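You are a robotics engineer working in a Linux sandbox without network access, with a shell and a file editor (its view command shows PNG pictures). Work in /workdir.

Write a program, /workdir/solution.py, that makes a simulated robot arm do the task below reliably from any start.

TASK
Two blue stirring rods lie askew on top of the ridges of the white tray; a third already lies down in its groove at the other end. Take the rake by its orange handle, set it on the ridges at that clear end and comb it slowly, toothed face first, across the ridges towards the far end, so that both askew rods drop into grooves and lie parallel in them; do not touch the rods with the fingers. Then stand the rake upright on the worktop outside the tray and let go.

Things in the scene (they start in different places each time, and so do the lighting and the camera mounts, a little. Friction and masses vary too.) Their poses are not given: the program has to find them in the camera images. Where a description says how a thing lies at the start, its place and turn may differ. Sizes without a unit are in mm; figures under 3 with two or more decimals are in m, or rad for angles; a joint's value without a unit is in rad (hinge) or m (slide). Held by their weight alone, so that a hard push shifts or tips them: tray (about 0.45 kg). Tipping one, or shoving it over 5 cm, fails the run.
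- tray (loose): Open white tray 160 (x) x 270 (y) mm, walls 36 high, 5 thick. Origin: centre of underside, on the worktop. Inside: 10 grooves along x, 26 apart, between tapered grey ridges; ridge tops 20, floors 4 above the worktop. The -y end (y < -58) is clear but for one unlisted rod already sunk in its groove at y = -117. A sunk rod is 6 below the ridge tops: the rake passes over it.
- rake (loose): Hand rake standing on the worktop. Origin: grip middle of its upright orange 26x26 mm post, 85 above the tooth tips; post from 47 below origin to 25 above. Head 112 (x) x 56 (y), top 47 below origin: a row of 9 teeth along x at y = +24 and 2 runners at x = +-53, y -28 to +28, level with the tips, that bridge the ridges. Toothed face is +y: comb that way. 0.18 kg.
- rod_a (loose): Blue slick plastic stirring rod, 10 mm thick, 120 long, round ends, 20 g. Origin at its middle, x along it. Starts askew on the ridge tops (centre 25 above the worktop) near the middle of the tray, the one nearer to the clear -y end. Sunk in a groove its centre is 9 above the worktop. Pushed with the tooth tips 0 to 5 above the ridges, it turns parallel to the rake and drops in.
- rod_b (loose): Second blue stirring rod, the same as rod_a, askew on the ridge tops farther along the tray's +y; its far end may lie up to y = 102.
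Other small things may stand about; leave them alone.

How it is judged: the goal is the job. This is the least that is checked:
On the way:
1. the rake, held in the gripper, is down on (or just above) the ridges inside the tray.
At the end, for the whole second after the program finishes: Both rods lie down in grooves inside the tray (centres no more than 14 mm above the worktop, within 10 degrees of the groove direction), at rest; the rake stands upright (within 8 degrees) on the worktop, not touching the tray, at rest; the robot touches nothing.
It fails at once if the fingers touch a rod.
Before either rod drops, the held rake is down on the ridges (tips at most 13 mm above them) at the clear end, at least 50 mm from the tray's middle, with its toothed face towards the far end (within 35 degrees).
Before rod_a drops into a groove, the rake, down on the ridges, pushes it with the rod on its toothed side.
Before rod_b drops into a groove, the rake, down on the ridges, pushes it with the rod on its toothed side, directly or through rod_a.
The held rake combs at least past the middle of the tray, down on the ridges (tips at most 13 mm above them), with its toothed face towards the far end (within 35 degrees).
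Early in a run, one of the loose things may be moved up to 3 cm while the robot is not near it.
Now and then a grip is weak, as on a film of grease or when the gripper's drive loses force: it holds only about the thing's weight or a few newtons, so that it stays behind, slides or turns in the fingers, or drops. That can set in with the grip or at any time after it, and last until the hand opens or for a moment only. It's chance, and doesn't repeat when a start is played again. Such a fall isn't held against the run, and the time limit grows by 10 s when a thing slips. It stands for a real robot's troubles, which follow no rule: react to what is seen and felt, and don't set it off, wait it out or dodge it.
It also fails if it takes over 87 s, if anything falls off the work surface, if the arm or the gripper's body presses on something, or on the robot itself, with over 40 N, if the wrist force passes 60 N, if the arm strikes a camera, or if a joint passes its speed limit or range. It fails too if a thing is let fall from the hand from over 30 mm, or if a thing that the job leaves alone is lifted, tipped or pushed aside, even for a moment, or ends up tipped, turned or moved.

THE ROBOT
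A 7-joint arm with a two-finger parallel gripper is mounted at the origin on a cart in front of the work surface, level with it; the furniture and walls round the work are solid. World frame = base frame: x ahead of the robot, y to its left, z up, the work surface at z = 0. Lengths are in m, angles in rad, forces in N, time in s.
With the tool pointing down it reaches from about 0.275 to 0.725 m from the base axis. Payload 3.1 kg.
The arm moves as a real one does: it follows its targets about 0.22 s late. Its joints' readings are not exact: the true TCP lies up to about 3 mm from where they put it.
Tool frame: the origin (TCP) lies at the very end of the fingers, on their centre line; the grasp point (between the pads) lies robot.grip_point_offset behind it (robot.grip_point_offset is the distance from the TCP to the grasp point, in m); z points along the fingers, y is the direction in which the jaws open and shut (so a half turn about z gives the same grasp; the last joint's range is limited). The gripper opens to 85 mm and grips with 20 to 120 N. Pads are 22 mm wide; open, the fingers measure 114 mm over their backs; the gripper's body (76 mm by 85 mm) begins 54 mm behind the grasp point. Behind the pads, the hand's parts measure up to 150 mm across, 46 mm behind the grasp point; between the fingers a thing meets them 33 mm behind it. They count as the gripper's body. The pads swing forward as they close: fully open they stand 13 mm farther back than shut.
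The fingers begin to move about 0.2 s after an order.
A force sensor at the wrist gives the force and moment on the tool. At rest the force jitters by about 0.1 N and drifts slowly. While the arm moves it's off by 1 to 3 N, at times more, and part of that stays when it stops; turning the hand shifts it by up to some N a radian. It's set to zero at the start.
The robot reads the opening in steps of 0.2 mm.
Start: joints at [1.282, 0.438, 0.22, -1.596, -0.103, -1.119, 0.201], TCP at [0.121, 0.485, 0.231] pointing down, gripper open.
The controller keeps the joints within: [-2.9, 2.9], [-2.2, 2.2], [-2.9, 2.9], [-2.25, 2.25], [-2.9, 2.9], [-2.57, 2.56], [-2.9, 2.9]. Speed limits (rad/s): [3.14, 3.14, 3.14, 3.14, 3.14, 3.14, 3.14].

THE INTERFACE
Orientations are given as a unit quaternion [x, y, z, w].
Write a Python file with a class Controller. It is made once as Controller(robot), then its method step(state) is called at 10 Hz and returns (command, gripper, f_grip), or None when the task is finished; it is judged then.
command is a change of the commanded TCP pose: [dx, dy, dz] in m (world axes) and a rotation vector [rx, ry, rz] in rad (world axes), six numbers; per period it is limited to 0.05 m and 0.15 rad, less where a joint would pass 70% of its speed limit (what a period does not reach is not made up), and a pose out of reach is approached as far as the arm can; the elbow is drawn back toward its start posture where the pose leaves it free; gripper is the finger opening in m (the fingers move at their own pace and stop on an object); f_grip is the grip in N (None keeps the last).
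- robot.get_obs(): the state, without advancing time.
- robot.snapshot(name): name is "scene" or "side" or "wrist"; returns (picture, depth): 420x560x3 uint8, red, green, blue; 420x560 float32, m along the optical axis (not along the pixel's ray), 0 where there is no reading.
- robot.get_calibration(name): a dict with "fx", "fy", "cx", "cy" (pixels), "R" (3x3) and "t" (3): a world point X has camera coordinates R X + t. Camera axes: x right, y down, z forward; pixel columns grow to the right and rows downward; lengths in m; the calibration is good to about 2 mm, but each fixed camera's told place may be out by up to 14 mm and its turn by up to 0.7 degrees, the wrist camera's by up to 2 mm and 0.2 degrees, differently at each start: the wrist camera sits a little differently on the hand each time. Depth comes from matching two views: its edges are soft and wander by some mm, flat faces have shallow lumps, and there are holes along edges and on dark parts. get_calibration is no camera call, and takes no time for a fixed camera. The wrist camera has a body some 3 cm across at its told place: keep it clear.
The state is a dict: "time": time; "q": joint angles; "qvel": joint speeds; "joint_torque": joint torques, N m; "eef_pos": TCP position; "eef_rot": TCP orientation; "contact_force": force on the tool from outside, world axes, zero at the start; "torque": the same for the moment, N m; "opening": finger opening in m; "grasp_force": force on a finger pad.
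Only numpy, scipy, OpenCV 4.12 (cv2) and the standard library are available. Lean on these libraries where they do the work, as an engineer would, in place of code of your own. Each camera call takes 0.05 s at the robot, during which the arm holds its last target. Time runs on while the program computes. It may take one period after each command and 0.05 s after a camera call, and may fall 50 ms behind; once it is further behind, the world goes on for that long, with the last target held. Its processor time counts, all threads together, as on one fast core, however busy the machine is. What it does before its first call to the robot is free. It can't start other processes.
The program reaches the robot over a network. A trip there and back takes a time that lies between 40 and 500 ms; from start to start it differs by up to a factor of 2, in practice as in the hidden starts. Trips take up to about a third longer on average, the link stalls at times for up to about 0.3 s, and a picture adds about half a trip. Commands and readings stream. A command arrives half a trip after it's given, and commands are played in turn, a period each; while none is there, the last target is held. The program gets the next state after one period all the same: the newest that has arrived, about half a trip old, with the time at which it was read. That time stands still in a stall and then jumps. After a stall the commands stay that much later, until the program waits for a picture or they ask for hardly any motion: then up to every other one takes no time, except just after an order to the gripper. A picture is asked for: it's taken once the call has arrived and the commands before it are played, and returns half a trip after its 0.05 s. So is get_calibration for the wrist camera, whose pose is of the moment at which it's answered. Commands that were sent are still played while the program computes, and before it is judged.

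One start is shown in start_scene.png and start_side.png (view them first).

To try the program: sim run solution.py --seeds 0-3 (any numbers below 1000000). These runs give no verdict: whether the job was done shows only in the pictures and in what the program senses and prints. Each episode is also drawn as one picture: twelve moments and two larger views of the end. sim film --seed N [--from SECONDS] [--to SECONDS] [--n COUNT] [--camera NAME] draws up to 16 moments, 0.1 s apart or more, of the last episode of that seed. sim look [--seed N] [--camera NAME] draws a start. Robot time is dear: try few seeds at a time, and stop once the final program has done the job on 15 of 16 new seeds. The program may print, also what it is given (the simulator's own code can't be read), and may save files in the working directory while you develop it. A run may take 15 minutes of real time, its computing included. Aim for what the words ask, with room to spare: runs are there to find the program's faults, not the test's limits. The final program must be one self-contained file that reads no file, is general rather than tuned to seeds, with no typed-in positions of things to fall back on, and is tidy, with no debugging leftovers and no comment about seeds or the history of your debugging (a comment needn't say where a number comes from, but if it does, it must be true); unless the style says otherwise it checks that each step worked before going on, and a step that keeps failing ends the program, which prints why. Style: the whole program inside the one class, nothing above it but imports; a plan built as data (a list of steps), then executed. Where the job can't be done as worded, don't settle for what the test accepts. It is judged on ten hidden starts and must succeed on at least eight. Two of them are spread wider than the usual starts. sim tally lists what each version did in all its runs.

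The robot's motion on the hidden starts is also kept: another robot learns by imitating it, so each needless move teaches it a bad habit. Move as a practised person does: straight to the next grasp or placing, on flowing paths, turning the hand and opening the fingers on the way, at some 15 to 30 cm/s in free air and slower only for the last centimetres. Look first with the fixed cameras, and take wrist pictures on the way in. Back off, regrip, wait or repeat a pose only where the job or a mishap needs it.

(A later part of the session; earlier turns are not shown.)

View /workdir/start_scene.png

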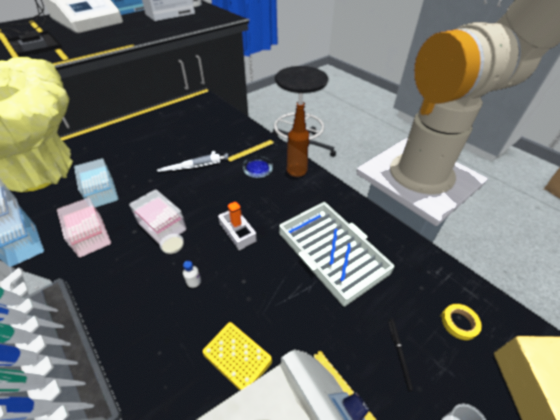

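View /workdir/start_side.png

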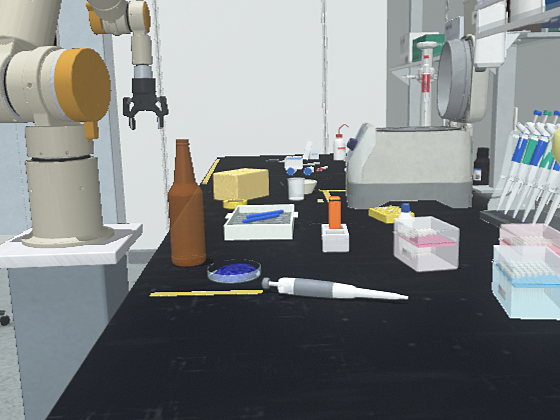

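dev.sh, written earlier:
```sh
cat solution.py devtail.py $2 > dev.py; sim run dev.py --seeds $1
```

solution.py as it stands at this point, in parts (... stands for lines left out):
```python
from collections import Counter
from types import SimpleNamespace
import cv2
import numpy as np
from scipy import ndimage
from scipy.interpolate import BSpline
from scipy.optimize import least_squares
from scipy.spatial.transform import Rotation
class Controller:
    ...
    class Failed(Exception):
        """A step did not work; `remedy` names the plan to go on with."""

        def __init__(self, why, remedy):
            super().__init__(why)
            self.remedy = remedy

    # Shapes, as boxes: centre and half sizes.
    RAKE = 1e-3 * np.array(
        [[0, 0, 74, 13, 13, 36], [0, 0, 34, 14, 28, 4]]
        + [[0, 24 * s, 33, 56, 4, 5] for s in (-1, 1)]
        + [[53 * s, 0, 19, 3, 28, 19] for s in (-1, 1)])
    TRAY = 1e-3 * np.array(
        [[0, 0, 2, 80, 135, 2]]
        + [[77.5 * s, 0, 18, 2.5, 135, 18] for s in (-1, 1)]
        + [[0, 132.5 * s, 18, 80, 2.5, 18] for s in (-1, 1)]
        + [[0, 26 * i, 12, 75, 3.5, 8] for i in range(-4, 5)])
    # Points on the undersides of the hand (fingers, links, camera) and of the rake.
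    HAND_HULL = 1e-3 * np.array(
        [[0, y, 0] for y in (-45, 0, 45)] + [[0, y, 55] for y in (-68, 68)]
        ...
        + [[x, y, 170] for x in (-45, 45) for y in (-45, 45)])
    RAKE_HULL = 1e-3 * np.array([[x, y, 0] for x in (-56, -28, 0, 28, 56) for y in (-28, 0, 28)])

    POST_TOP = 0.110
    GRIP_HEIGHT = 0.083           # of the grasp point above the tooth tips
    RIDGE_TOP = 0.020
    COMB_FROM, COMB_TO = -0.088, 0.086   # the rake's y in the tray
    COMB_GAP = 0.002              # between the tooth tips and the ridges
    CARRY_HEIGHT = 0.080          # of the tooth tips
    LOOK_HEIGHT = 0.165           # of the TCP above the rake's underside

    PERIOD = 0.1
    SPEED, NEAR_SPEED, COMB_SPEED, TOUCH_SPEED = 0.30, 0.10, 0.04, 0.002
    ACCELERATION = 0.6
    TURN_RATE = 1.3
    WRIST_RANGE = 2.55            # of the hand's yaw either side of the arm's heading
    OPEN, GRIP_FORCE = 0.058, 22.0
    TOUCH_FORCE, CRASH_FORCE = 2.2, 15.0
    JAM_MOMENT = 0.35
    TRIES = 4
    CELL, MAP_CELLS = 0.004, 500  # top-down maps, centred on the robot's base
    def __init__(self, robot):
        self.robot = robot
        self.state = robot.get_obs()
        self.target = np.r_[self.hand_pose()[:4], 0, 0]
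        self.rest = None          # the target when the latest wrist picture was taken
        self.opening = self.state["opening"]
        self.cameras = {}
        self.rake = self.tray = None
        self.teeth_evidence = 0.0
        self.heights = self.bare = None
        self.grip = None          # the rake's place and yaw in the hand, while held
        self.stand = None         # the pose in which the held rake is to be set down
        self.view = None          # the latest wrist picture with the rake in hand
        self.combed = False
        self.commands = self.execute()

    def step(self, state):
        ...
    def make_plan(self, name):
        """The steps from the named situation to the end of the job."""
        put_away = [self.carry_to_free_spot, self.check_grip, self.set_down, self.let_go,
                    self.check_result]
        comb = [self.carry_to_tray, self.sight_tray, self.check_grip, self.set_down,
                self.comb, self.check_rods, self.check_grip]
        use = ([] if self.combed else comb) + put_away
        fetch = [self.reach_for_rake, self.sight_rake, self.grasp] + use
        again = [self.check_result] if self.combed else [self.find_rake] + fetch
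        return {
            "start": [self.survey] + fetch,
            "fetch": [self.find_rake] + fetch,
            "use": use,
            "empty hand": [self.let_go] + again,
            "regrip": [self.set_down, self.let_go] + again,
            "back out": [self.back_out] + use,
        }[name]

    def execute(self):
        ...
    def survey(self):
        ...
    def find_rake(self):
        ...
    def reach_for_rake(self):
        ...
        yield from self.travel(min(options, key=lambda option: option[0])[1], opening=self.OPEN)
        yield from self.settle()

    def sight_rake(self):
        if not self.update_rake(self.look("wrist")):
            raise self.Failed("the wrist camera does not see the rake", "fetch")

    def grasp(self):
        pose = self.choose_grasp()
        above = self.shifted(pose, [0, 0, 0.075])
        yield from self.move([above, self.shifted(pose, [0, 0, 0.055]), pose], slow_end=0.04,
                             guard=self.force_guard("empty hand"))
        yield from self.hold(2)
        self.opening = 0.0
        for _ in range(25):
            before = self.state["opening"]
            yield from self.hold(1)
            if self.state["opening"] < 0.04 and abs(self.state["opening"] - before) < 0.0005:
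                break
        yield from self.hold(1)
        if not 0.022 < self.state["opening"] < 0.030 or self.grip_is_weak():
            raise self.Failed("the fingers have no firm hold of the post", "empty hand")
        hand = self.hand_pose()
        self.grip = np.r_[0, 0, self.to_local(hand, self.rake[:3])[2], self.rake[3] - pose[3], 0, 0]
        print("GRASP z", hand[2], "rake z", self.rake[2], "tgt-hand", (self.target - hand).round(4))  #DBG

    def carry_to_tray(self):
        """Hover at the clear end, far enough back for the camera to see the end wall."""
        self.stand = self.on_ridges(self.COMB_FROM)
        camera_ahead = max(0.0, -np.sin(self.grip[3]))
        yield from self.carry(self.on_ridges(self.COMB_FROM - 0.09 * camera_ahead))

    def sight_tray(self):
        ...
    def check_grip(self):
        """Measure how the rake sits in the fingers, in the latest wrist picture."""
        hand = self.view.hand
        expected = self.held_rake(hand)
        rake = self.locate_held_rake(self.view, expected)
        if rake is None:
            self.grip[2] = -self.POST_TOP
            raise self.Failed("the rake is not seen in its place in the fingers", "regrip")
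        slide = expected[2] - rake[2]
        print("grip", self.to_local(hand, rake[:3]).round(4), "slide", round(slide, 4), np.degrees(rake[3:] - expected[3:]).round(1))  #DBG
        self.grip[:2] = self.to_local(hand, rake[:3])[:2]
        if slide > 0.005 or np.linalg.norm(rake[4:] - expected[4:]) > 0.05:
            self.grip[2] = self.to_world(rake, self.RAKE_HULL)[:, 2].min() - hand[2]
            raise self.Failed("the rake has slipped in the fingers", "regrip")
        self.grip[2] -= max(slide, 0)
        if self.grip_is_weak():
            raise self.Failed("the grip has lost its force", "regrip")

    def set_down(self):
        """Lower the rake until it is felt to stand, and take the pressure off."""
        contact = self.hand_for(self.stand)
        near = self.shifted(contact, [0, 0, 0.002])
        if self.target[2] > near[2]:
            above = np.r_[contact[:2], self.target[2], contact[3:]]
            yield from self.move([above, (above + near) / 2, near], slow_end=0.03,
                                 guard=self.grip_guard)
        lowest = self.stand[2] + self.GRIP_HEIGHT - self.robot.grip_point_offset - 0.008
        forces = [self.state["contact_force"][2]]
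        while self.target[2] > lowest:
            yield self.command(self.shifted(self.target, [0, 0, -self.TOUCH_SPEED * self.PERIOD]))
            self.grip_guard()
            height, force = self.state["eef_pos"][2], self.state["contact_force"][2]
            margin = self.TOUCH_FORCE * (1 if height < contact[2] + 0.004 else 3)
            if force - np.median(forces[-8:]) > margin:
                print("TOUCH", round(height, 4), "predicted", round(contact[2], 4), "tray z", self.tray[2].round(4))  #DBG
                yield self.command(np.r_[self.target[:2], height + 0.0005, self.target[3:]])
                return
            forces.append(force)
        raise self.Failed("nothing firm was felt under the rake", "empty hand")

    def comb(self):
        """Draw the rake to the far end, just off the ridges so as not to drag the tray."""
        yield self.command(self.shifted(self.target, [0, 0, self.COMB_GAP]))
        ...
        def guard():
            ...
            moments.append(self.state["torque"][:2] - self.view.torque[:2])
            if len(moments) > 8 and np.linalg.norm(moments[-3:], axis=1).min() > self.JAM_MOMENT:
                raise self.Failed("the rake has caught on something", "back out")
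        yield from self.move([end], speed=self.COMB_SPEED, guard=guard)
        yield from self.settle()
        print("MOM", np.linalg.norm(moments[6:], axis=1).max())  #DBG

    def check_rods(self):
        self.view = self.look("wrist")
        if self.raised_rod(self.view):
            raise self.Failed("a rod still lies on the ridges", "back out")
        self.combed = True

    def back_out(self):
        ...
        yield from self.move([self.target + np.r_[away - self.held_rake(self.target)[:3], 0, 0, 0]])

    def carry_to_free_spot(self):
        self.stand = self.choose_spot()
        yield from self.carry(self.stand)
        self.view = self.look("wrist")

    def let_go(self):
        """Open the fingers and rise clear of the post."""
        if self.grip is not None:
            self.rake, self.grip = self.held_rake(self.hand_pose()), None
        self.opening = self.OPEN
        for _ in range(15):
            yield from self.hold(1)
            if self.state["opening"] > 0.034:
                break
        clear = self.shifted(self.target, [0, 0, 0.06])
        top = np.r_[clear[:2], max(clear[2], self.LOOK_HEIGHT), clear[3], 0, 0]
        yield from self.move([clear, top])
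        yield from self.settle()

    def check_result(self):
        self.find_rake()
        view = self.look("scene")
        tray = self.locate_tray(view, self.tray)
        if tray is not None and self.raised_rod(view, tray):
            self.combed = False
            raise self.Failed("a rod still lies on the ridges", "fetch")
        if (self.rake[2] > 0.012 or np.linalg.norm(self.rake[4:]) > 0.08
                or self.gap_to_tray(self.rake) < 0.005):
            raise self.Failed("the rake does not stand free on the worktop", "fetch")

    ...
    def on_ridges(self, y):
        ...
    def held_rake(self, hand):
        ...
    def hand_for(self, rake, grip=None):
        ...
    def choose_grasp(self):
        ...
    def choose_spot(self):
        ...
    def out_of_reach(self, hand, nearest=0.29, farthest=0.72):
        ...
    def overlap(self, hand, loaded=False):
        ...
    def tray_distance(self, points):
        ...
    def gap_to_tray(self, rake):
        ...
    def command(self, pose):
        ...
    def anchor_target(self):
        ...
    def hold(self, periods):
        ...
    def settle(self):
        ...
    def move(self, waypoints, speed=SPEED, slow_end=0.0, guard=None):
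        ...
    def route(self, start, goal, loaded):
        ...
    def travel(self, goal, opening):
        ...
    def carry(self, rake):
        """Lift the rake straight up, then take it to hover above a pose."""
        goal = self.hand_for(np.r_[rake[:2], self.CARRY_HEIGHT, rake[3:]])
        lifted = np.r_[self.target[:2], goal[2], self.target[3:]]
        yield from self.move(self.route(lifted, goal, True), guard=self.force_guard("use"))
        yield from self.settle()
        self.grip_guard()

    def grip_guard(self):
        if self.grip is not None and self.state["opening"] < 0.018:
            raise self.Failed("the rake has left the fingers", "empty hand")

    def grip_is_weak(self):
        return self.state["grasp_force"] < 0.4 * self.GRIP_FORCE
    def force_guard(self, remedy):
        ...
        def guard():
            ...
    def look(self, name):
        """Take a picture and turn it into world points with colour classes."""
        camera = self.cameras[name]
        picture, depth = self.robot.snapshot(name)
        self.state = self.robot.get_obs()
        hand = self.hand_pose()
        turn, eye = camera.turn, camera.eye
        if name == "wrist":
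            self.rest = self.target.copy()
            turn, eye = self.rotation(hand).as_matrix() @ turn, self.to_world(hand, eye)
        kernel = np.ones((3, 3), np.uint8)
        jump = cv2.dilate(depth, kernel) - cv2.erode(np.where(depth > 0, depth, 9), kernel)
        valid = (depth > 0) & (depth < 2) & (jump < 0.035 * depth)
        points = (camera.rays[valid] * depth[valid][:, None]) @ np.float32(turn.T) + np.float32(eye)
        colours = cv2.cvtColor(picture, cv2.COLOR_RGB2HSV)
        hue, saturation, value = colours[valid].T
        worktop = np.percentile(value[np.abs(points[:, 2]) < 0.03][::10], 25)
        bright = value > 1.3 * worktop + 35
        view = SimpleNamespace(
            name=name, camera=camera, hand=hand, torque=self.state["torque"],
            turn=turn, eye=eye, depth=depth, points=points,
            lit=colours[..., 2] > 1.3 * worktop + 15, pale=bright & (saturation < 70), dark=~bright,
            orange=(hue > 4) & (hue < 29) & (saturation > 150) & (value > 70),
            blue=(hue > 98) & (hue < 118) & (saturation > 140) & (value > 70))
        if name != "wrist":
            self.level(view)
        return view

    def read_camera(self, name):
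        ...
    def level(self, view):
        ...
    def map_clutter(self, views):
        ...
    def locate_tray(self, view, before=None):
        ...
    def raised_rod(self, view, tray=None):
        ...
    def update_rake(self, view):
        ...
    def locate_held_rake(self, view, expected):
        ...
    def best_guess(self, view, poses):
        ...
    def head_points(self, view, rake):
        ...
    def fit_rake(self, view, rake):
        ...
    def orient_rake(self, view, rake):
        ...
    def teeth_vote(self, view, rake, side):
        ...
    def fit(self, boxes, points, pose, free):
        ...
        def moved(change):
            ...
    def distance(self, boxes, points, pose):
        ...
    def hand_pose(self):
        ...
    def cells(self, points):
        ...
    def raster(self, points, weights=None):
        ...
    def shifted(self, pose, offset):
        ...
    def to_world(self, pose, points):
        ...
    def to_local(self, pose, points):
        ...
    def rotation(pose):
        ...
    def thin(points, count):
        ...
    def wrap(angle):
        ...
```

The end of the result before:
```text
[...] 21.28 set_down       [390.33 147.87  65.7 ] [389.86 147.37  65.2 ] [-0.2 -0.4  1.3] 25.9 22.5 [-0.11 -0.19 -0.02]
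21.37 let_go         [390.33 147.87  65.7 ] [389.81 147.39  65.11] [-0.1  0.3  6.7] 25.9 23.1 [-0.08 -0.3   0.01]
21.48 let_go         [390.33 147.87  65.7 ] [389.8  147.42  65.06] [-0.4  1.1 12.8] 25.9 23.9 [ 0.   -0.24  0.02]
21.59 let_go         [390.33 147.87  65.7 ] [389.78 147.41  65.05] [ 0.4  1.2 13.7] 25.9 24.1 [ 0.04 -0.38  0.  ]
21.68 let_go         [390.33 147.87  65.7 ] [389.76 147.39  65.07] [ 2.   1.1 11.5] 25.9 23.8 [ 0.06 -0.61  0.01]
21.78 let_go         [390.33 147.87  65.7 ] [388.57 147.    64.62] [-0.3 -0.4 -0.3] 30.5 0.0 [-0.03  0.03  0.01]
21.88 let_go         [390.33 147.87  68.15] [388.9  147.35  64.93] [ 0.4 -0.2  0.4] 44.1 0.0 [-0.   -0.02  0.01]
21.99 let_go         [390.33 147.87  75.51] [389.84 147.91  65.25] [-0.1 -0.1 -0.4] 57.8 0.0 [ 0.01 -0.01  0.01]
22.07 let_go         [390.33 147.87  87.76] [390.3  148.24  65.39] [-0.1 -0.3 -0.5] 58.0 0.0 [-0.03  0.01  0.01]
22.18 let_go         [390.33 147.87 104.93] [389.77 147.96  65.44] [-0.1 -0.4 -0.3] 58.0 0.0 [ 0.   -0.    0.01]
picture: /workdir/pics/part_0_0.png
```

```bash
cd /workdir; cat > ed.py <<'E'
s=open('solution.py').read()
def rep(a,b):
    global s
    assert s.count(a)==1,(s.count(a),a); s=s.replace(a,b)
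def between(a,b,new):
    global s
    i=s.index(a); j=s.index(b,i); s=s[:i]+new+s[j:]
def save(): open('solution.py','w').write(s)
E
python3 - <<'E'
from ed import *
rep("[[0, 0, 2, 80, 135, 2]]","[[0, 0, -16, 80, 135, 20]]")
rep("# Shapes, as boxes: centre and half sizes.","# Shapes, as boxes: centre and half sizes. The tray's floor is made deep, so that\n    # nothing is fitted to its underside.")
rep("self.check_grip, self.set_down,\n                self.comb,","self.check_grip, self.land,\n                self.comb,")
rep("COMB_GAP = 0.002  ","COMB_GAP = 0.0022 ")
rep("2.2, 15.0","2.2, 20.0")
rep('''        self.heights = self.bare''','''        self.height_error = 0.0   # of the rake as the wrist camera sees it
        self.heights = self.bare''')
rep('''does not see the rake", "fetch")
''','''does not see the rake", "fetch")
        self.height_error = 0.0
        for support in (0.0, self.RIDGE_TOP):
            if abs(self.rake[2] - support) < 0.005 and np.linalg.norm(self.rake[4:]) < 0.045:
                self.height_error = self.rake[2] - support
                self.rake[[2, 4, 5]] = support, 0, 0
''')
between("    def grasp(self)","    def carry_to_tray",'''    def grasp(self):
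        pose = self.choose_grasp()
        yield from self.move([self.shifted(pose, [0, 0, height]) for height in (0.075, 0.055, -0.001)],
                             slow_end=0.04, guard=self.force_guard("empty hand"))
        yield from self.hold(2)
        self.opening = 0.0
        for period in range(20):
            # The pads swing forward as they close: give way, so as not to press the rake down.
            yield self.command(self.shifted(self.target, [0, 0, 0.0008 * (period < 7)]))
            if self.state["grasp_force"] > 1 or self.state["opening"] < 0.027:
                break
        hand = self.hand_pose()
        yield from self.hold(1)
        if not 0.022 < self.state["opening"] < 0.030 or self.grip_is_weak():
            raise self.Failed("the fingers have no firm hold of the post", "empty hand")
        self.grip = np.r_[0, 0, self.to_local(hand, self.rake[:3])[2], self.rake[3] - pose[3], 0, 0]
        print("GRASP z", hand[2], "err", self.height_error, "tgt-hand", (self.target - hand).round(4))  #DBG

''')
rep("slide = expected[2] - rake[2]","slide = expected[2] + self.height_error - rake[2]")
rep('''        self.grip[2] -= max(slide, 0)
''','''        if slide > 0.001:
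            self.grip[2] -= slide
''')
between("    def set_down","    def check_rods",'''    def land(self):
        """Bring the tips down to skim the ridges: pressed on them, they would drag the tray."""
        yield from self.lower(self.COMB_GAP)

    def comb(self):
        start, end = self.target.copy(), self.hand_for(self.on_ridges(self.COMB_TO))
        end[2] = start[2]
        loads = []

        def guard():
            self.grip_guard()
            self.stand = np.r_[self.held_rake(self.target)[:2], self.stand[2:]]
            if self.grip_is_weak():
                raise self.Failed("the grip has lost its force", "regrip")
            if np.linalg.norm(self.state["eef_pos"][:2] - start[:2]) > 0.008:
                self.target[2] += 0.1 * (self.state["eef_pos"][2] - start[2])
            loads.append([self.state["contact_force"][2] - self.view.force[2],
                          np.linalg.norm((self.state["torque"] - self.view.torque)[:2])])
            press, moment = np.min(loads[-3:], axis=0) * (len(loads) > 3)
            if press > 2 * self.TOUCH_FORCE:
                self.comb_gap += 0.0015
                raise self.Failed("the rake presses on something", "back out")
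            if moment > self.JAM_MOMENT:
                raise self.Failed("the rake has caught on something", "back out")
        yield from self.move([end], speed=self.COMB_SPEED, guard=guard)
        yield from self.settle()
        print("MOM", np.max(loads[4:], axis=0))  #DBG

''')
rep("self.lower(self.COMB_GAP)","self.lower(self.comb_gap)")
rep('''        self.combed = False
        self.commands''','''        self.comb_gap = self.COMB_GAP
        self.combed = False
        self.commands''')
rep('''    def let_go(self)''','''    def set_down(self):
        """Lower the rake until it is felt to stand."""
        contact = self.hand_for(self.stand)[2]
        if self.target[2] > contact + 0.003:
            yield from self.lower(0.002)
        lowest = self.stand[2] + self.GRIP_HEIGHT - self.robot.grip_point_offset - 0.008
        forces = [self.state["contact_force"][2]]
        while self.target[2] > lowest:
            speed = self.TOUCH_SPEED * (0.4 if -0.002 < self.target[2] - contact < 0 else 1)
            yield self.command(self.shifted(self.target, [0, 0, -speed * self.PERIOD]))
            self.grip_guard()
            height, force = self.state["eef_pos"][2], self.state["contact_force"][2]
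            margin = self.TOUCH_FORCE * (1 if height < contact + 0.004 else 3)
            if force - np.median(forces[-12:]) > margin:
                print("TOUCH", round(height, 4), "predicted", round(contact, 4))  #DBG
                return
            forces.append(force)
        raise self.Failed("nothing firm was felt under the rake", "empty hand")

    def let_go(self)''')
rep('''    def grip_guard(self)''','''    def lower(self, gap):
        """Bring the rake over its stand and down to a small gap above it."""
        goal = self.shifted(self.hand_for(self.stand), [0, 0, gap])
        above = np.r_[goal[:2], self.target[2], goal[3:]]
        yield from self.move([above, (above + goal) / 2, goal], slow_end=0.03, guard=self.grip_guard)

    def grip_guard(self)''')
rep('''torque=self.state["torque"],''','''force=self.state["contact_force"], torque=self.state["torque"],''')
rep('''        start, end = self.target.copy(),''','''        yield from self.hold(2)
        start, end = self.target.copy(),''')
save()
E
sh dev.sh 0,4-6 | grep -vE "  side|^    rake|dir "
```

```text
seed 0: ran (26.02 s, 0.67 s of it while the program computed)
  peaks (forces smoothed over 0.04 s; joint_speed as a share of its limit): {'wrist_N': 9.46, 'joint_speed': 0.47}
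  printed:
    >0.0 survey
    tray scene [0.5826 0.0243 0.0035 2.844  0.     0.    ] 2779.999755859375 0.8
    >0.9 reach_for_rake
    >4.8 sight_rake
    >5.2 grasp
    GRASP z 0.0634402035178861 err 3.905456080250742e-05 tgt-hand [ 0.      0.0002  0.0055  0.0013 -0.0007  0.0003]
    >8.0 carry_to_tray
    >10.4 sight_tray
    tray wrist [ 0.5852  0.0368 -0.0007  6.0095  0.      0.    ] 2016.0 0.77
    >10.8 check_grip
    grip [-0.0009 -0.0002 -0.0625] slide -0.0009 [-1.6  0.2  0.6]
    >10.8 land
    >11.7 comb
    MOM [0.6335 0.0477]
    >16.7 check_rods
    rods wrist 3363 [0.0112 0.0136 0.0144 0.0148 0.0155]
    >17.0 check_grip
    grip [-0.0008 -0.001  -0.0626] slide -0.0008 [-0.6  0.2  0.5]
    >17.0 carry_to_free_spot
    >19.4 check_grip
    grip [-0.0012 -0.0022 -0.0623] slide -0.0011 [0.9 0.6 0.7]
    >19.4 set_down
    TOUCH 0.0636 predicted 0.0634
    >21.7 let_go
    >23.6 check_result
    tray scene [0.5819 0.0243 0.0025 5.9854 0.     0.    ] 2853.0 0.87
    rods scene 354 [0.0072 0.0102 0.012  0.013  0.0144]
    Done: the rods lie in grooves and the rake stands on the worktop.
    /workdir/data/r_434854.pkl
seed 4: ran (23.18 s, 0.66 s of it while the program computed)
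  peaks (forces smoothed over 0.04 s; joint_speed as a share of its limit): {'wrist_N': 9.2, 'joint_speed': 0.33}
  printed:
    >0.0 survey
    tray scene [0.5006 0.0327 0.0038 2.8972 0.     0.    ] 2583.99951171875 0.79
    >0.5 reach_for_rake
    >4.3 sight_rake
    >4.7 grasp
    GRASP z 0.06294132266715949 err -0.0018284517911757198 tgt-hand [ 0.0007 -0.0001  0.0052  0.0003 -0.0008 -0.0014]
    >6.8 carry_to_tray
    >8.9 sight_tray
    tray wrist [ 0.5017  0.0377 -0.0021  6.0436  0.      0.    ] 1976.0 0.78
    >9.2 check_grip
    grip [-0.0006 -0.0014 -0.0641] slide -0.0006 [-0.   0.2  0.6]
    >9.2 land
    >10.1 comb
    MOM [0.1132 0.0444]
    >15.1 check_rods
    rods wrist 3690 [0.0107 0.0131 0.0139 0.0143 0.0149]
    >15.3 check_grip
    grip [-0.0003 -0.0019 -0.0644] slide -0.0004 [0.9 0.4 0.3]
    >15.3 carry_to_free_spot
    >17.6 check_grip
    grip [-0.0005 -0.0018 -0.0642] slide -0.0006 [0.4 0.  0.5]
    >17.6 set_down
    TOUCH 0.063 predicted 0.0629
    >19.6 let_go
    >21.1 check_result
    tray scene [0.5008 0.0325 0.0023 6.0451 0.     0.    ] 2747.0 0.83
    rods scene 179 [0.0071 0.0101 0.0116 0.0132 0.0153]
    Done: the rods lie in grooves and the rake stands on the worktop.
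    /workdir/data/r_468405.pkl
seed 5: ran (24.87 s, 0.57 s of it while the program computed)
  peaks (forces smoothed over 0.04 s; joint_speed as a share of its limit): {'wrist_N': 10.08, 'joint_speed': 0.43}
  printed:
    >0.0 survey
    tray scene [0.6672 0.0392 0.0033 0.0144 0.     0.    ] 2665.99951171875 0.78
    >0.8 reach_for_rake
    >4.7 sight_rake
    >5.1 grasp
    GRASP z 0.0631215163979977 err -0.0012179470990937847 tgt-hand [-0.      0.0006  0.005   0.0019 -0.0003 -0.0008]
    >7.1 carry_to_tray
    >10.3 sight_tray
    tray wrist [ 0.6523  0.0415 -0.0047  0.0153  0.      0.    ] 1031.0 0.92
    >10.6 check_grip
    grip [-0.0003 -0.001  -0.0642] slide -0.0001 [ 0.1 -0.8 -0. ]
    >10.6 land
    >11.5 comb
    MOM [6.6053 0.6434]
    >16.5 check_rods
    rods wrist 1851 [0.0126 0.0165 0.0174 0.0178 0.0183]
    >16.9 check_grip
    grip [-0.0003 -0.0011 -0.0642] slide -0.0002 [ 0.1 -0.8  0. ]
    >16.9 carry_to_free_spot
    >19.0 check_grip
    grip [-0.0005 -0.0007 -0.064 ] slide -0.0003 [-0.2 -0.5 -0.1]
    >19.0 set_down
    TOUCH 0.0633 predicted 0.0631
    >21.1 let_go
    >22.8 check_result
    tray scene [ 0.6664  0.0617  0.0017 -0.0003  0.      0.    ] 2771.0 0.81
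    rods scene 530 [0.0074 0.0103 0.0119 0.0126 0.0135]
    Done: the rods lie in grooves and the rake stands on the worktop.
    /workdir/data/r_475498.pkl
seed 6: ran (26.18 s, 0.7 s of it while the program computed)
  peaks (forces smoothed over 0.04 s; joint_speed as a share of its limit): {'wrist_N': 6.96, 'joint_speed': 0.44}
  printed:
    >0.0 survey
    tray scene [0.4734 0.0204 0.0041 3.0875 0.     0.    ] 2587.99951171875 0.8
    >0.8 reach_for_rake
    >4.9 sight_rake
    >5.2 grasp
    GRASP z 0.06313620528964901 err 0.00042072049982951813 tgt-hand [ 0.0008  0.      0.0058  0.001  -0.0011 -0.0014]
    >7.4 carry_to_tray
    >10.4 sight_tray
    tray wrist [0.4644 0.0228 0.0006 6.2343 0.     0.    ] 1121.0 0.86
    >10.8 check_grip
    grip [ 0.0001 -0.001  -0.062 ] slide -0.0007 [ 0.  -0.7  0. ]
    >10.8 land
    >11.8 comb
    MOM [4.9773 0.3815]
    >16.8 check_rods
    rods wrist 2193 [0.0101 0.0131 0.014  0.0143 0.0148]
    >17.3 check_grip
    grip [ 0.0002 -0.0012 -0.0621] slide -0.0006 [ 1.2 -0.8 -0.2]
    >17.3 carry_to_free_spot
    >19.5 check_grip
    grip [ 0.0004 -0.001  -0.062 ] slide -0.0007 [-0.2 -0.9 -0. ]
    >19.5 set_down
    TOUCH 0.0631 predicted 0.0631
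    >22.1 let_go
    >23.9 check_result
    tray scene [0.4736 0.0208 0.0027 6.2036 0.     0.    ] 2636.0 0.84
    rods scene 159 [0.0041 0.0085 0.0101 0.011  0.0122]
    Done: the rods lie in grooves and the rake stands on the worktop.
    /workdir/data/r_461770.pkl
seed 0 drawn, picture: /workdir/pics/film_17_0.png
seed 4 drawn, picture: /workdir/pics/film_17_4.png
seed 5 drawn, picture: /workdir/pics/film_17_5.png
seed 6 drawn, picture: /workdir/pics/film_17_6.png
4 run
```

```bash
cd /workdir; awk '$1>6.4&&$1<7.6 || $1>11.3&&$1<14' data/live_475498.txt; echo; awk '$1>11.7&&$1<14.2' data/live_461770.txt; echo;  awk '$1>11.7&&$1<13.4' data/live_434854.txt; python3 -c "
import pickle,cv2,numpy as np
R=[]
for f in (475498,461770,434854):
  L,P,C=pickle.load(open(f'data/r_{f}.pkl','rb')); R.append(np.hstack([P[i][1][0][...,::-1] for i in (2,3,4)]))
cv2.imwrite('m.png',np.vstack(R))"
```

View /workdir/m.png

```text
 6.51 grasp          [ 628.58 -199.91   64.9 ] [ 627.95 -201.15   66.43] [ 0.8 -0.4 -0.5] 58.0 0.0 [-0.   -0.02 -0.01]
 6.62 grasp          [ 628.58 -199.91   65.7 ] [ 627.78 -202.39   64.66] [ 0.2 -0.4 -0.2] 58.0 0.0 [-0.06 -0.03  0.02]
 6.72 grasp          [ 628.58 -199.91   66.5 ] [ 628.38 -201.8    64.15] [ 0.2 -0.7  0.3] 58.0 0.0 [-0.04 -0.03  0.02]
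 6.81 grasp          [ 628.58 -199.91   67.3 ] [ 628.49 -200.89   63.61] [ 0.3 -0.2  0.1] 53.4 0.0 [-0.06 -0.02  0.02]
 6.89 grasp          [ 628.58 -199.91   68.1 ] [ 628.48 -200.63   63.29] [ 0.3 -0.2  0. ] 41.1 0.0 [-0.02 -0.    0.02]
 7.01 grasp          [ 628.58 -199.91   68.1 ] [ 628.61 -200.49   63.12] [-0.2 -0.6 -0.5] 25.7 24.0 [-0.05  0.14 -0.  ]
 7.11 carry_to_tray  [ 628.58 -199.9    71.06] [ 628.99 -200.29   63.02] [ 0.1 -0.6  0.7] 25.7 24.3 [-0.2 -0.1  0. ]
 7.21 carry_to_tray  [ 628.61 -199.78   79.81] [ 628.64 -199.94   63.47] [-0.2 -0.2 -1.8] 25.7 24.0 [-0.02 -0.03  0.02]
 7.31 carry_to_tray  [ 628.77 -199.19   94.43] [ 628.66 -200.06   65.43] [-0.1 -0.4 -1.7] 25.7 24.0 [-0.02 -0.01  0.  ]
 7.41 carry_to_tray  [ 629.27 -197.29  113.58] [ 628.87 -200.31   67.01] [ 0.2 -0.6 -1.7] 25.7 24.0 [-0.03 -0.02 -0.01]
 7.50 carry_to_tray  [ 630.12 -194.08  128.28] [ 628.43 -200.15   68.85] [ 1.  -0.3 -2. ] 25.7 24.0 [-0.01 -0.06  0.01]
11.40 land           [654.67 -46.75  85.32] [656.91 -47.05 125.36] [-0.3 -0.1 -2.6] 25.7 23.9 [-0.02  0.06 -0.02]
11.52 comb           [654.67 -46.75  85.32] [657.81 -47.34 115.79] [ 0.9 -0.4 -0.9] 25.7 23.9 [-0.06 -0.06 -0.03]
11.60 comb           [654.67 -46.75  85.32] [656.37 -47.18 105.6 ] [ 0.1  0.2 -1.5] 25.7 23.9 [-0.02 -0.02 -0.04]
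11.71 comb           [654.63 -44.2   85.32] [655.2  -47.03  94.61] [ 0.3 -0.9 -1.8] 25.7 23.9 [-0.05 -0.04 -0.03]
11.82 comb           [654.57 -40.27  85.32] [654.92 -47.06  88.68] [-0.1 -1.  -1.8] 25.7 23.9 [-0.06 -0.02 -0.03]
11.92 comb           [654.51 -36.34  85.32] [655.3  -47.14  86.89] [ 0.4 -1.1 -1.3] 25.7 23.9 [-0.06 -0.04 -0.02]
12.01 comb           [654.45 -32.42  85.32] [655.05 -47.06  85.29] [ 0.6 -0.6 -1.5] 25.7 23.9 [-0.05 -0.05 -0.02]
12.11 comb           [654.39 -28.49  85.32] [654.37 -45.74  83.59] [ 1.2 -0.8 -1.2] 25.7 23.9 [-0.09 -0.05 -0.05]
12.21 comb           [654.33 -24.56  85.32] [654.5  -44.15  83.06] [ 0.6 -2.7  4.9] 25.7 24.7 [-0.58 -0.3  -0.12]
12.31 comb           [654.27 -20.63  85.32] [654.3  -41.38  83.29] [ 0.5 -1.4  0.8] 25.7 24.2 [-0.27 -0.16 -0.07]
12.42 comb           [654.21 -16.71  85.32] [653.84 -37.82  83.51] [ 0.7 -1.  -1.5] 25.7 23.9 [-0.08 -0.03 -0.03]
12.48 comb           [654.15 -12.78  85.32] [653.95 -35.49  83.93] [ 0.6 -0.9 -1.8] 25.7 23.9 [-0.09 -0.   -0.02]
12.60 comb           [654.09  -8.85  85.32] [654.49 -29.35  84.63] [ 0.5 -0.6 -1.5] 25.7 23.9 [-0.08 -0.03 -0.04]
12.69 comb           [654.03  -4.92  85.32] [654.61 -24.9   84.91] [ 0.4 -0.8 -1.7] 25.7 23.9 [-0.07 -0.01 -0.05]
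12.81 comb           [653.97  -1.    85.32] [654.62 -19.93  85.17] [ 0.4 -0.7 -1.2] 25.7 23.9 [-0.07 -0.02 -0.02]
12.91 comb           [653.91   2.93  85.32] [654.63 -15.88  85.38] [ 0.7 -0.7 -2.1] 25.7 23.9 [-0.08 -0.03 -0.03]
13.01 comb           [653.85   6.86  85.32] [654.61 -11.9   85.53] [ 0.  -1.1 -1.6] 25.7 23.9 [-0.08 -0.   -0.03]
13.10 comb           [653.79  10.79  85.32] [654.57  -8.28  85.6 ] [ 0.1 -0.2 -1.9] 25.7 23.9 [-0.07 -0.02 -0.04]
13.21 comb           [653.73  14.71  85.32] [654.51  -4.02  85.65] [ 0.4 -0.7 -2.3] 25.7 23.9 [-0.07 -0.03 -0.03]
13.31 comb           [653.67  18.64  85.32] [654.46  -0.09  85.66] [ 0.5 -0.9 -2. ] 25.7 24.0 [-0.07 -0.04 -0.04]
13.41 comb           [653.61  22.57  85.32] [654.41   3.85  85.66] [ 0.3 -0.8 -1.5] 25.7 23.9 [-0.05 -0.02 -0.04]
13.50 comb           [653.55  26.49  85.32] [654.35   7.45  85.64] [ 0.4 -0.8 -1.5] 25.7 23.9 [-0.07 -0.03 -0.02]
13.60 comb           [653.49  30.42  85.32] [654.29  11.38  85.62] [ 0.3 -0.4 -1.4] 25.7 23.9 [-0.06 -0.03 -0.03]
13.71 comb           [653.43  34.35  85.32] [654.22  15.61  85.58] [ 0.3 -0.7 -1.9] 25.7 23.9 [-0.05 -0.04 -0.04]
13.81 comb           [653.37  38.28  85.32] [654.17  19.56  85.55] [ 0.9 -1.  -1.8] 25.7 23.9 [-0.06 -0.04 -0.02]
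13.91 comb           [653.31  42.2   85.32] [654.1   23.49  85.52] [ 0.6 -0.8 -1.4] 25.7 23.9 [-0.07 -0.02 -0.03]

11.78 comb           [461.08 -65.04  85.34] [462.54 -65.26 117.16] [ 0.1 -0.9 -1.6] 25.7 23.0 [-0.02  0.02  0.02]
11.87 comb           [461.08 -65.04  85.34] [461.74 -65.29 108.42] [ 0.3 -0.8 -2.3] 25.7 23.0 [-0.04  0.02  0.04]
11.98 comb           [461.2  -62.49  85.34] [461.43 -65.43  97.81] [-0.6 -1.2 -1.8] 25.7 23.0 [-0.04 -0.    0.03]
12.07 comb           [461.4  -58.56  85.34] [460.96 -65.36  91.85] [-0.9 -1.  -2.3] 25.7 23.0 [-0.02  0.02  0.04]
12.16 comb           [461.59 -54.64  85.34] [460.83 -65.35  88.06] [-0.4 -0.8 -2.6] 25.7 23.0 [-0.04 -0.01  0.03]
12.22 comb           [461.78 -50.72  85.34] [461.04 -65.39  86.89] [-0.4 -0.8 -2. ] 25.7 23.0 [-0.04  0.03  0.04]
12.37 comb           [461.97 -46.8   85.34] [460.61 -65.11  84.81] [-0.1 -1.5 -1.7] 25.7 23.0 [-0.05  0.02  0.04]
12.48 comb           [462.16 -42.87  85.34] [459.98 -63.02  83.24] [-0.8 -1.6  3.2] 25.7 23.8 [-0.38 -0.13 -0.03]
12.57 comb           [462.35 -38.95  85.34] [460.18 -61.59  83.46] [-0.4 -1.2 -1.3] 25.7 23.0 [-0.08 -0.03  0.01]
12.66 comb           [462.55 -35.03  85.34] [460.36 -60.32  83.97] [-0.2 -1.2 -1.8] 25.7 22.9 [-0.05  0.01  0.03]
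12.76 comb           [462.74 -31.1   85.34] [460.79 -58.18  84.61] [-0.5 -1.7 -1.8] 25.7 23.0 [-0.09  0.    0.03]
12.88 comb           [462.93 -27.18  85.34] [461.46 -52.67  84.95] [-0.8 -0.6 -2.2] 25.7 23.0 [-0.03 -0.01  0.02]
12.98 comb           [463.12 -23.26  85.34] [461.87 -47.71  85.12] [-0.3 -1.1 -2.4] 25.7 23.0 [-0.04 -0.01  0.05]
13.07 comb           [463.31 -19.33  85.34] [462.11 -43.82  85.19] [ 0.3 -1.1 -2.3] 25.7 23.0 [-0.04  0.    0.03]
13.18 comb           [463.5  -15.41  85.34] [462.36 -39.4   85.23] [-0.1 -0.9 -2.2] 25.7 23.0 [-0.05 -0.01  0.03]
13.28 comb           [463.7  -11.49  85.34] [462.55 -35.74  85.24] [-0.4 -1.5 -2.6] 25.7 23.0 [-0.06  0.    0.02]
13.38 comb           [463.89  -7.56  85.34] [462.75 -31.48  85.26] [-0.3 -1.1 -2.3] 25.7 22.9 [-0.06  0.01  0.04]
13.47 comb           [464.08  -3.64  85.34] [462.93 -28.2   85.29] [-0.5 -1.  -2.1] 25.7 22.9 [-0.05  0.    0.04]
13.58 comb           [464.27   0.28  85.34] [463.17 -23.63  85.32] [-0.4 -0.8 -2.1] 25.7 22.9 [-0.05  0.02  0.04]
13.68 comb           [464.46   4.21  85.34] [463.36 -19.71  85.33] [-0.4 -1.4 -2.1] 25.7 22.9 [-0.05  0.01  0.06]
13.77 comb           [464.66   8.13  85.34] [463.5  -16.45  85.34] [-0.2 -0.7 -1.7] 25.7 22.9 [-0.05  0.02  0.03]
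13.88 comb           [464.85  12.05  85.34] [463.72 -12.19  85.35] [-0.2 -1.6 -1.9] 25.7 22.9 [-0.04  0.    0.03]
13.97 comb           [465.04  15.98  85.34] [463.92  -8.26  85.36] [-0.6 -0.9 -2.6] 25.7 22.9 [-0.05  0.01  0.03]
14.08 comb           [465.23  19.9   85.34] [464.12  -4.01  85.36] [-0.5 -1.1 -2.6] 25.7 22.9 [-0.03 -0.    0.04]
14.18 comb           [465.42  23.82  85.34] [464.3   -0.42  85.36] [-0.  -0.6 -1.8] 25.7 22.9 [-0.06 -0.    0.04]

11.78 comb           [562.37 -48.03  85.64] [561.83 -50.02 110.08] [ 0.5 -1.2 -2.1] 25.7 25.5 [-0.03 -0.02 -0.01]
11.89 comb           [563.06 -45.57  85.64] [562.03 -50.13  98.9 ] [ 1.3 -1.7 -2.9] 25.7 25.5 [-0.04 -0.04 -0.02]
11.98 comb           [564.12 -41.79  85.64] [561.63 -50.    92.09] [ 0.8 -0.9 -2.6] 25.7 25.5 [-0.05 -0.01 -0.01]
12.09 comb           [565.18 -38.01  85.64] [561.79 -49.97  87.87] [ 0.9 -0.7 -2.5] 25.7 25.5 [-0.04 -0.02 -0.02]
12.19 comb           [566.24 -34.23  85.64] [562.19 -49.98  86.61] [ 0.6 -0.8 -2.3] 25.7 25.5 [-0.05 -0.02 -0.  ]
12.28 comb           [567.3  -30.45  85.64] [562.22 -49.75  85.77] [ 0.4 -1.  -2.4] 25.7 25.5 [-0.07 -0.02  0.  ]
12.38 comb           [568.37 -26.66  85.64] [562.44 -48.24  85.21] [ 0.2 -0.7 -2.5] 25.7 25.5 [-0.07 -0.01 -0.01]
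12.47 comb           [569.43 -22.88  85.64] [563.19 -46.31  84.84] [ 0.3 -0.3 -2.2] 25.7 25.5 [-0.03 -0.   -0.01]
12.59 comb           [570.49 -19.1   85.64] [564.43 -44.18  84.61] [ 0.4 -0.9 -2.4] 25.7 25.5 [-0.08 -0.02 -0.01]
12.69 comb           [571.55 -15.32  85.64] [565.56 -40.16  84.4 ] [ 0.3 -1.3 -2.4] 25.7 25.5 [-0.05 -0.02 -0.  ]
12.80 comb           [572.61 -11.54  85.64] [566.79 -34.47  84.08] [ 0.7 -0.4 -2.4] 25.7 25.5 [-0.03 -0.06 -0.01]
12.89 comb           [573.67  -7.76  85.64] [566.67 -30.42  83.93] [ 0.2 -1.2 -2.3] 25.7 25.5 [-0.05 -0.01 -0.03]
13.00 comb           [574.73  -3.97  85.64] [566.94 -26.04  83.8 ] [ 0.4 -1.4 -2.5] 25.7 25.5 [-0.05 -0.01 -0.01]
13.09 comb           [575.8   -0.19  85.64] [568.69 -22.43  84.39] [ 0.6 -0.6 -2.3] 25.7 25.5 [-0.04 -0.   -0.  ]
13.18 comb           [576.86   3.59  85.64] [570.18 -19.23  84.88] [ 0.5 -0.8 -2.2] 25.7 25.5 [-0.04 -0.01  0.  ]
13.30 comb           [577.92   7.37  85.64] [571.75 -14.48  85.39] [ 0.7 -1.3 -2.9] 25.7 25.5 [-0.07 -0.01 -0.02]
13.37 comb           [578.98  11.15  85.64] [572.59 -11.96  85.66] [ 0.3 -0.8 -2.4] 25.7 25.5 [-0.05  0.01 -0.  ]
```

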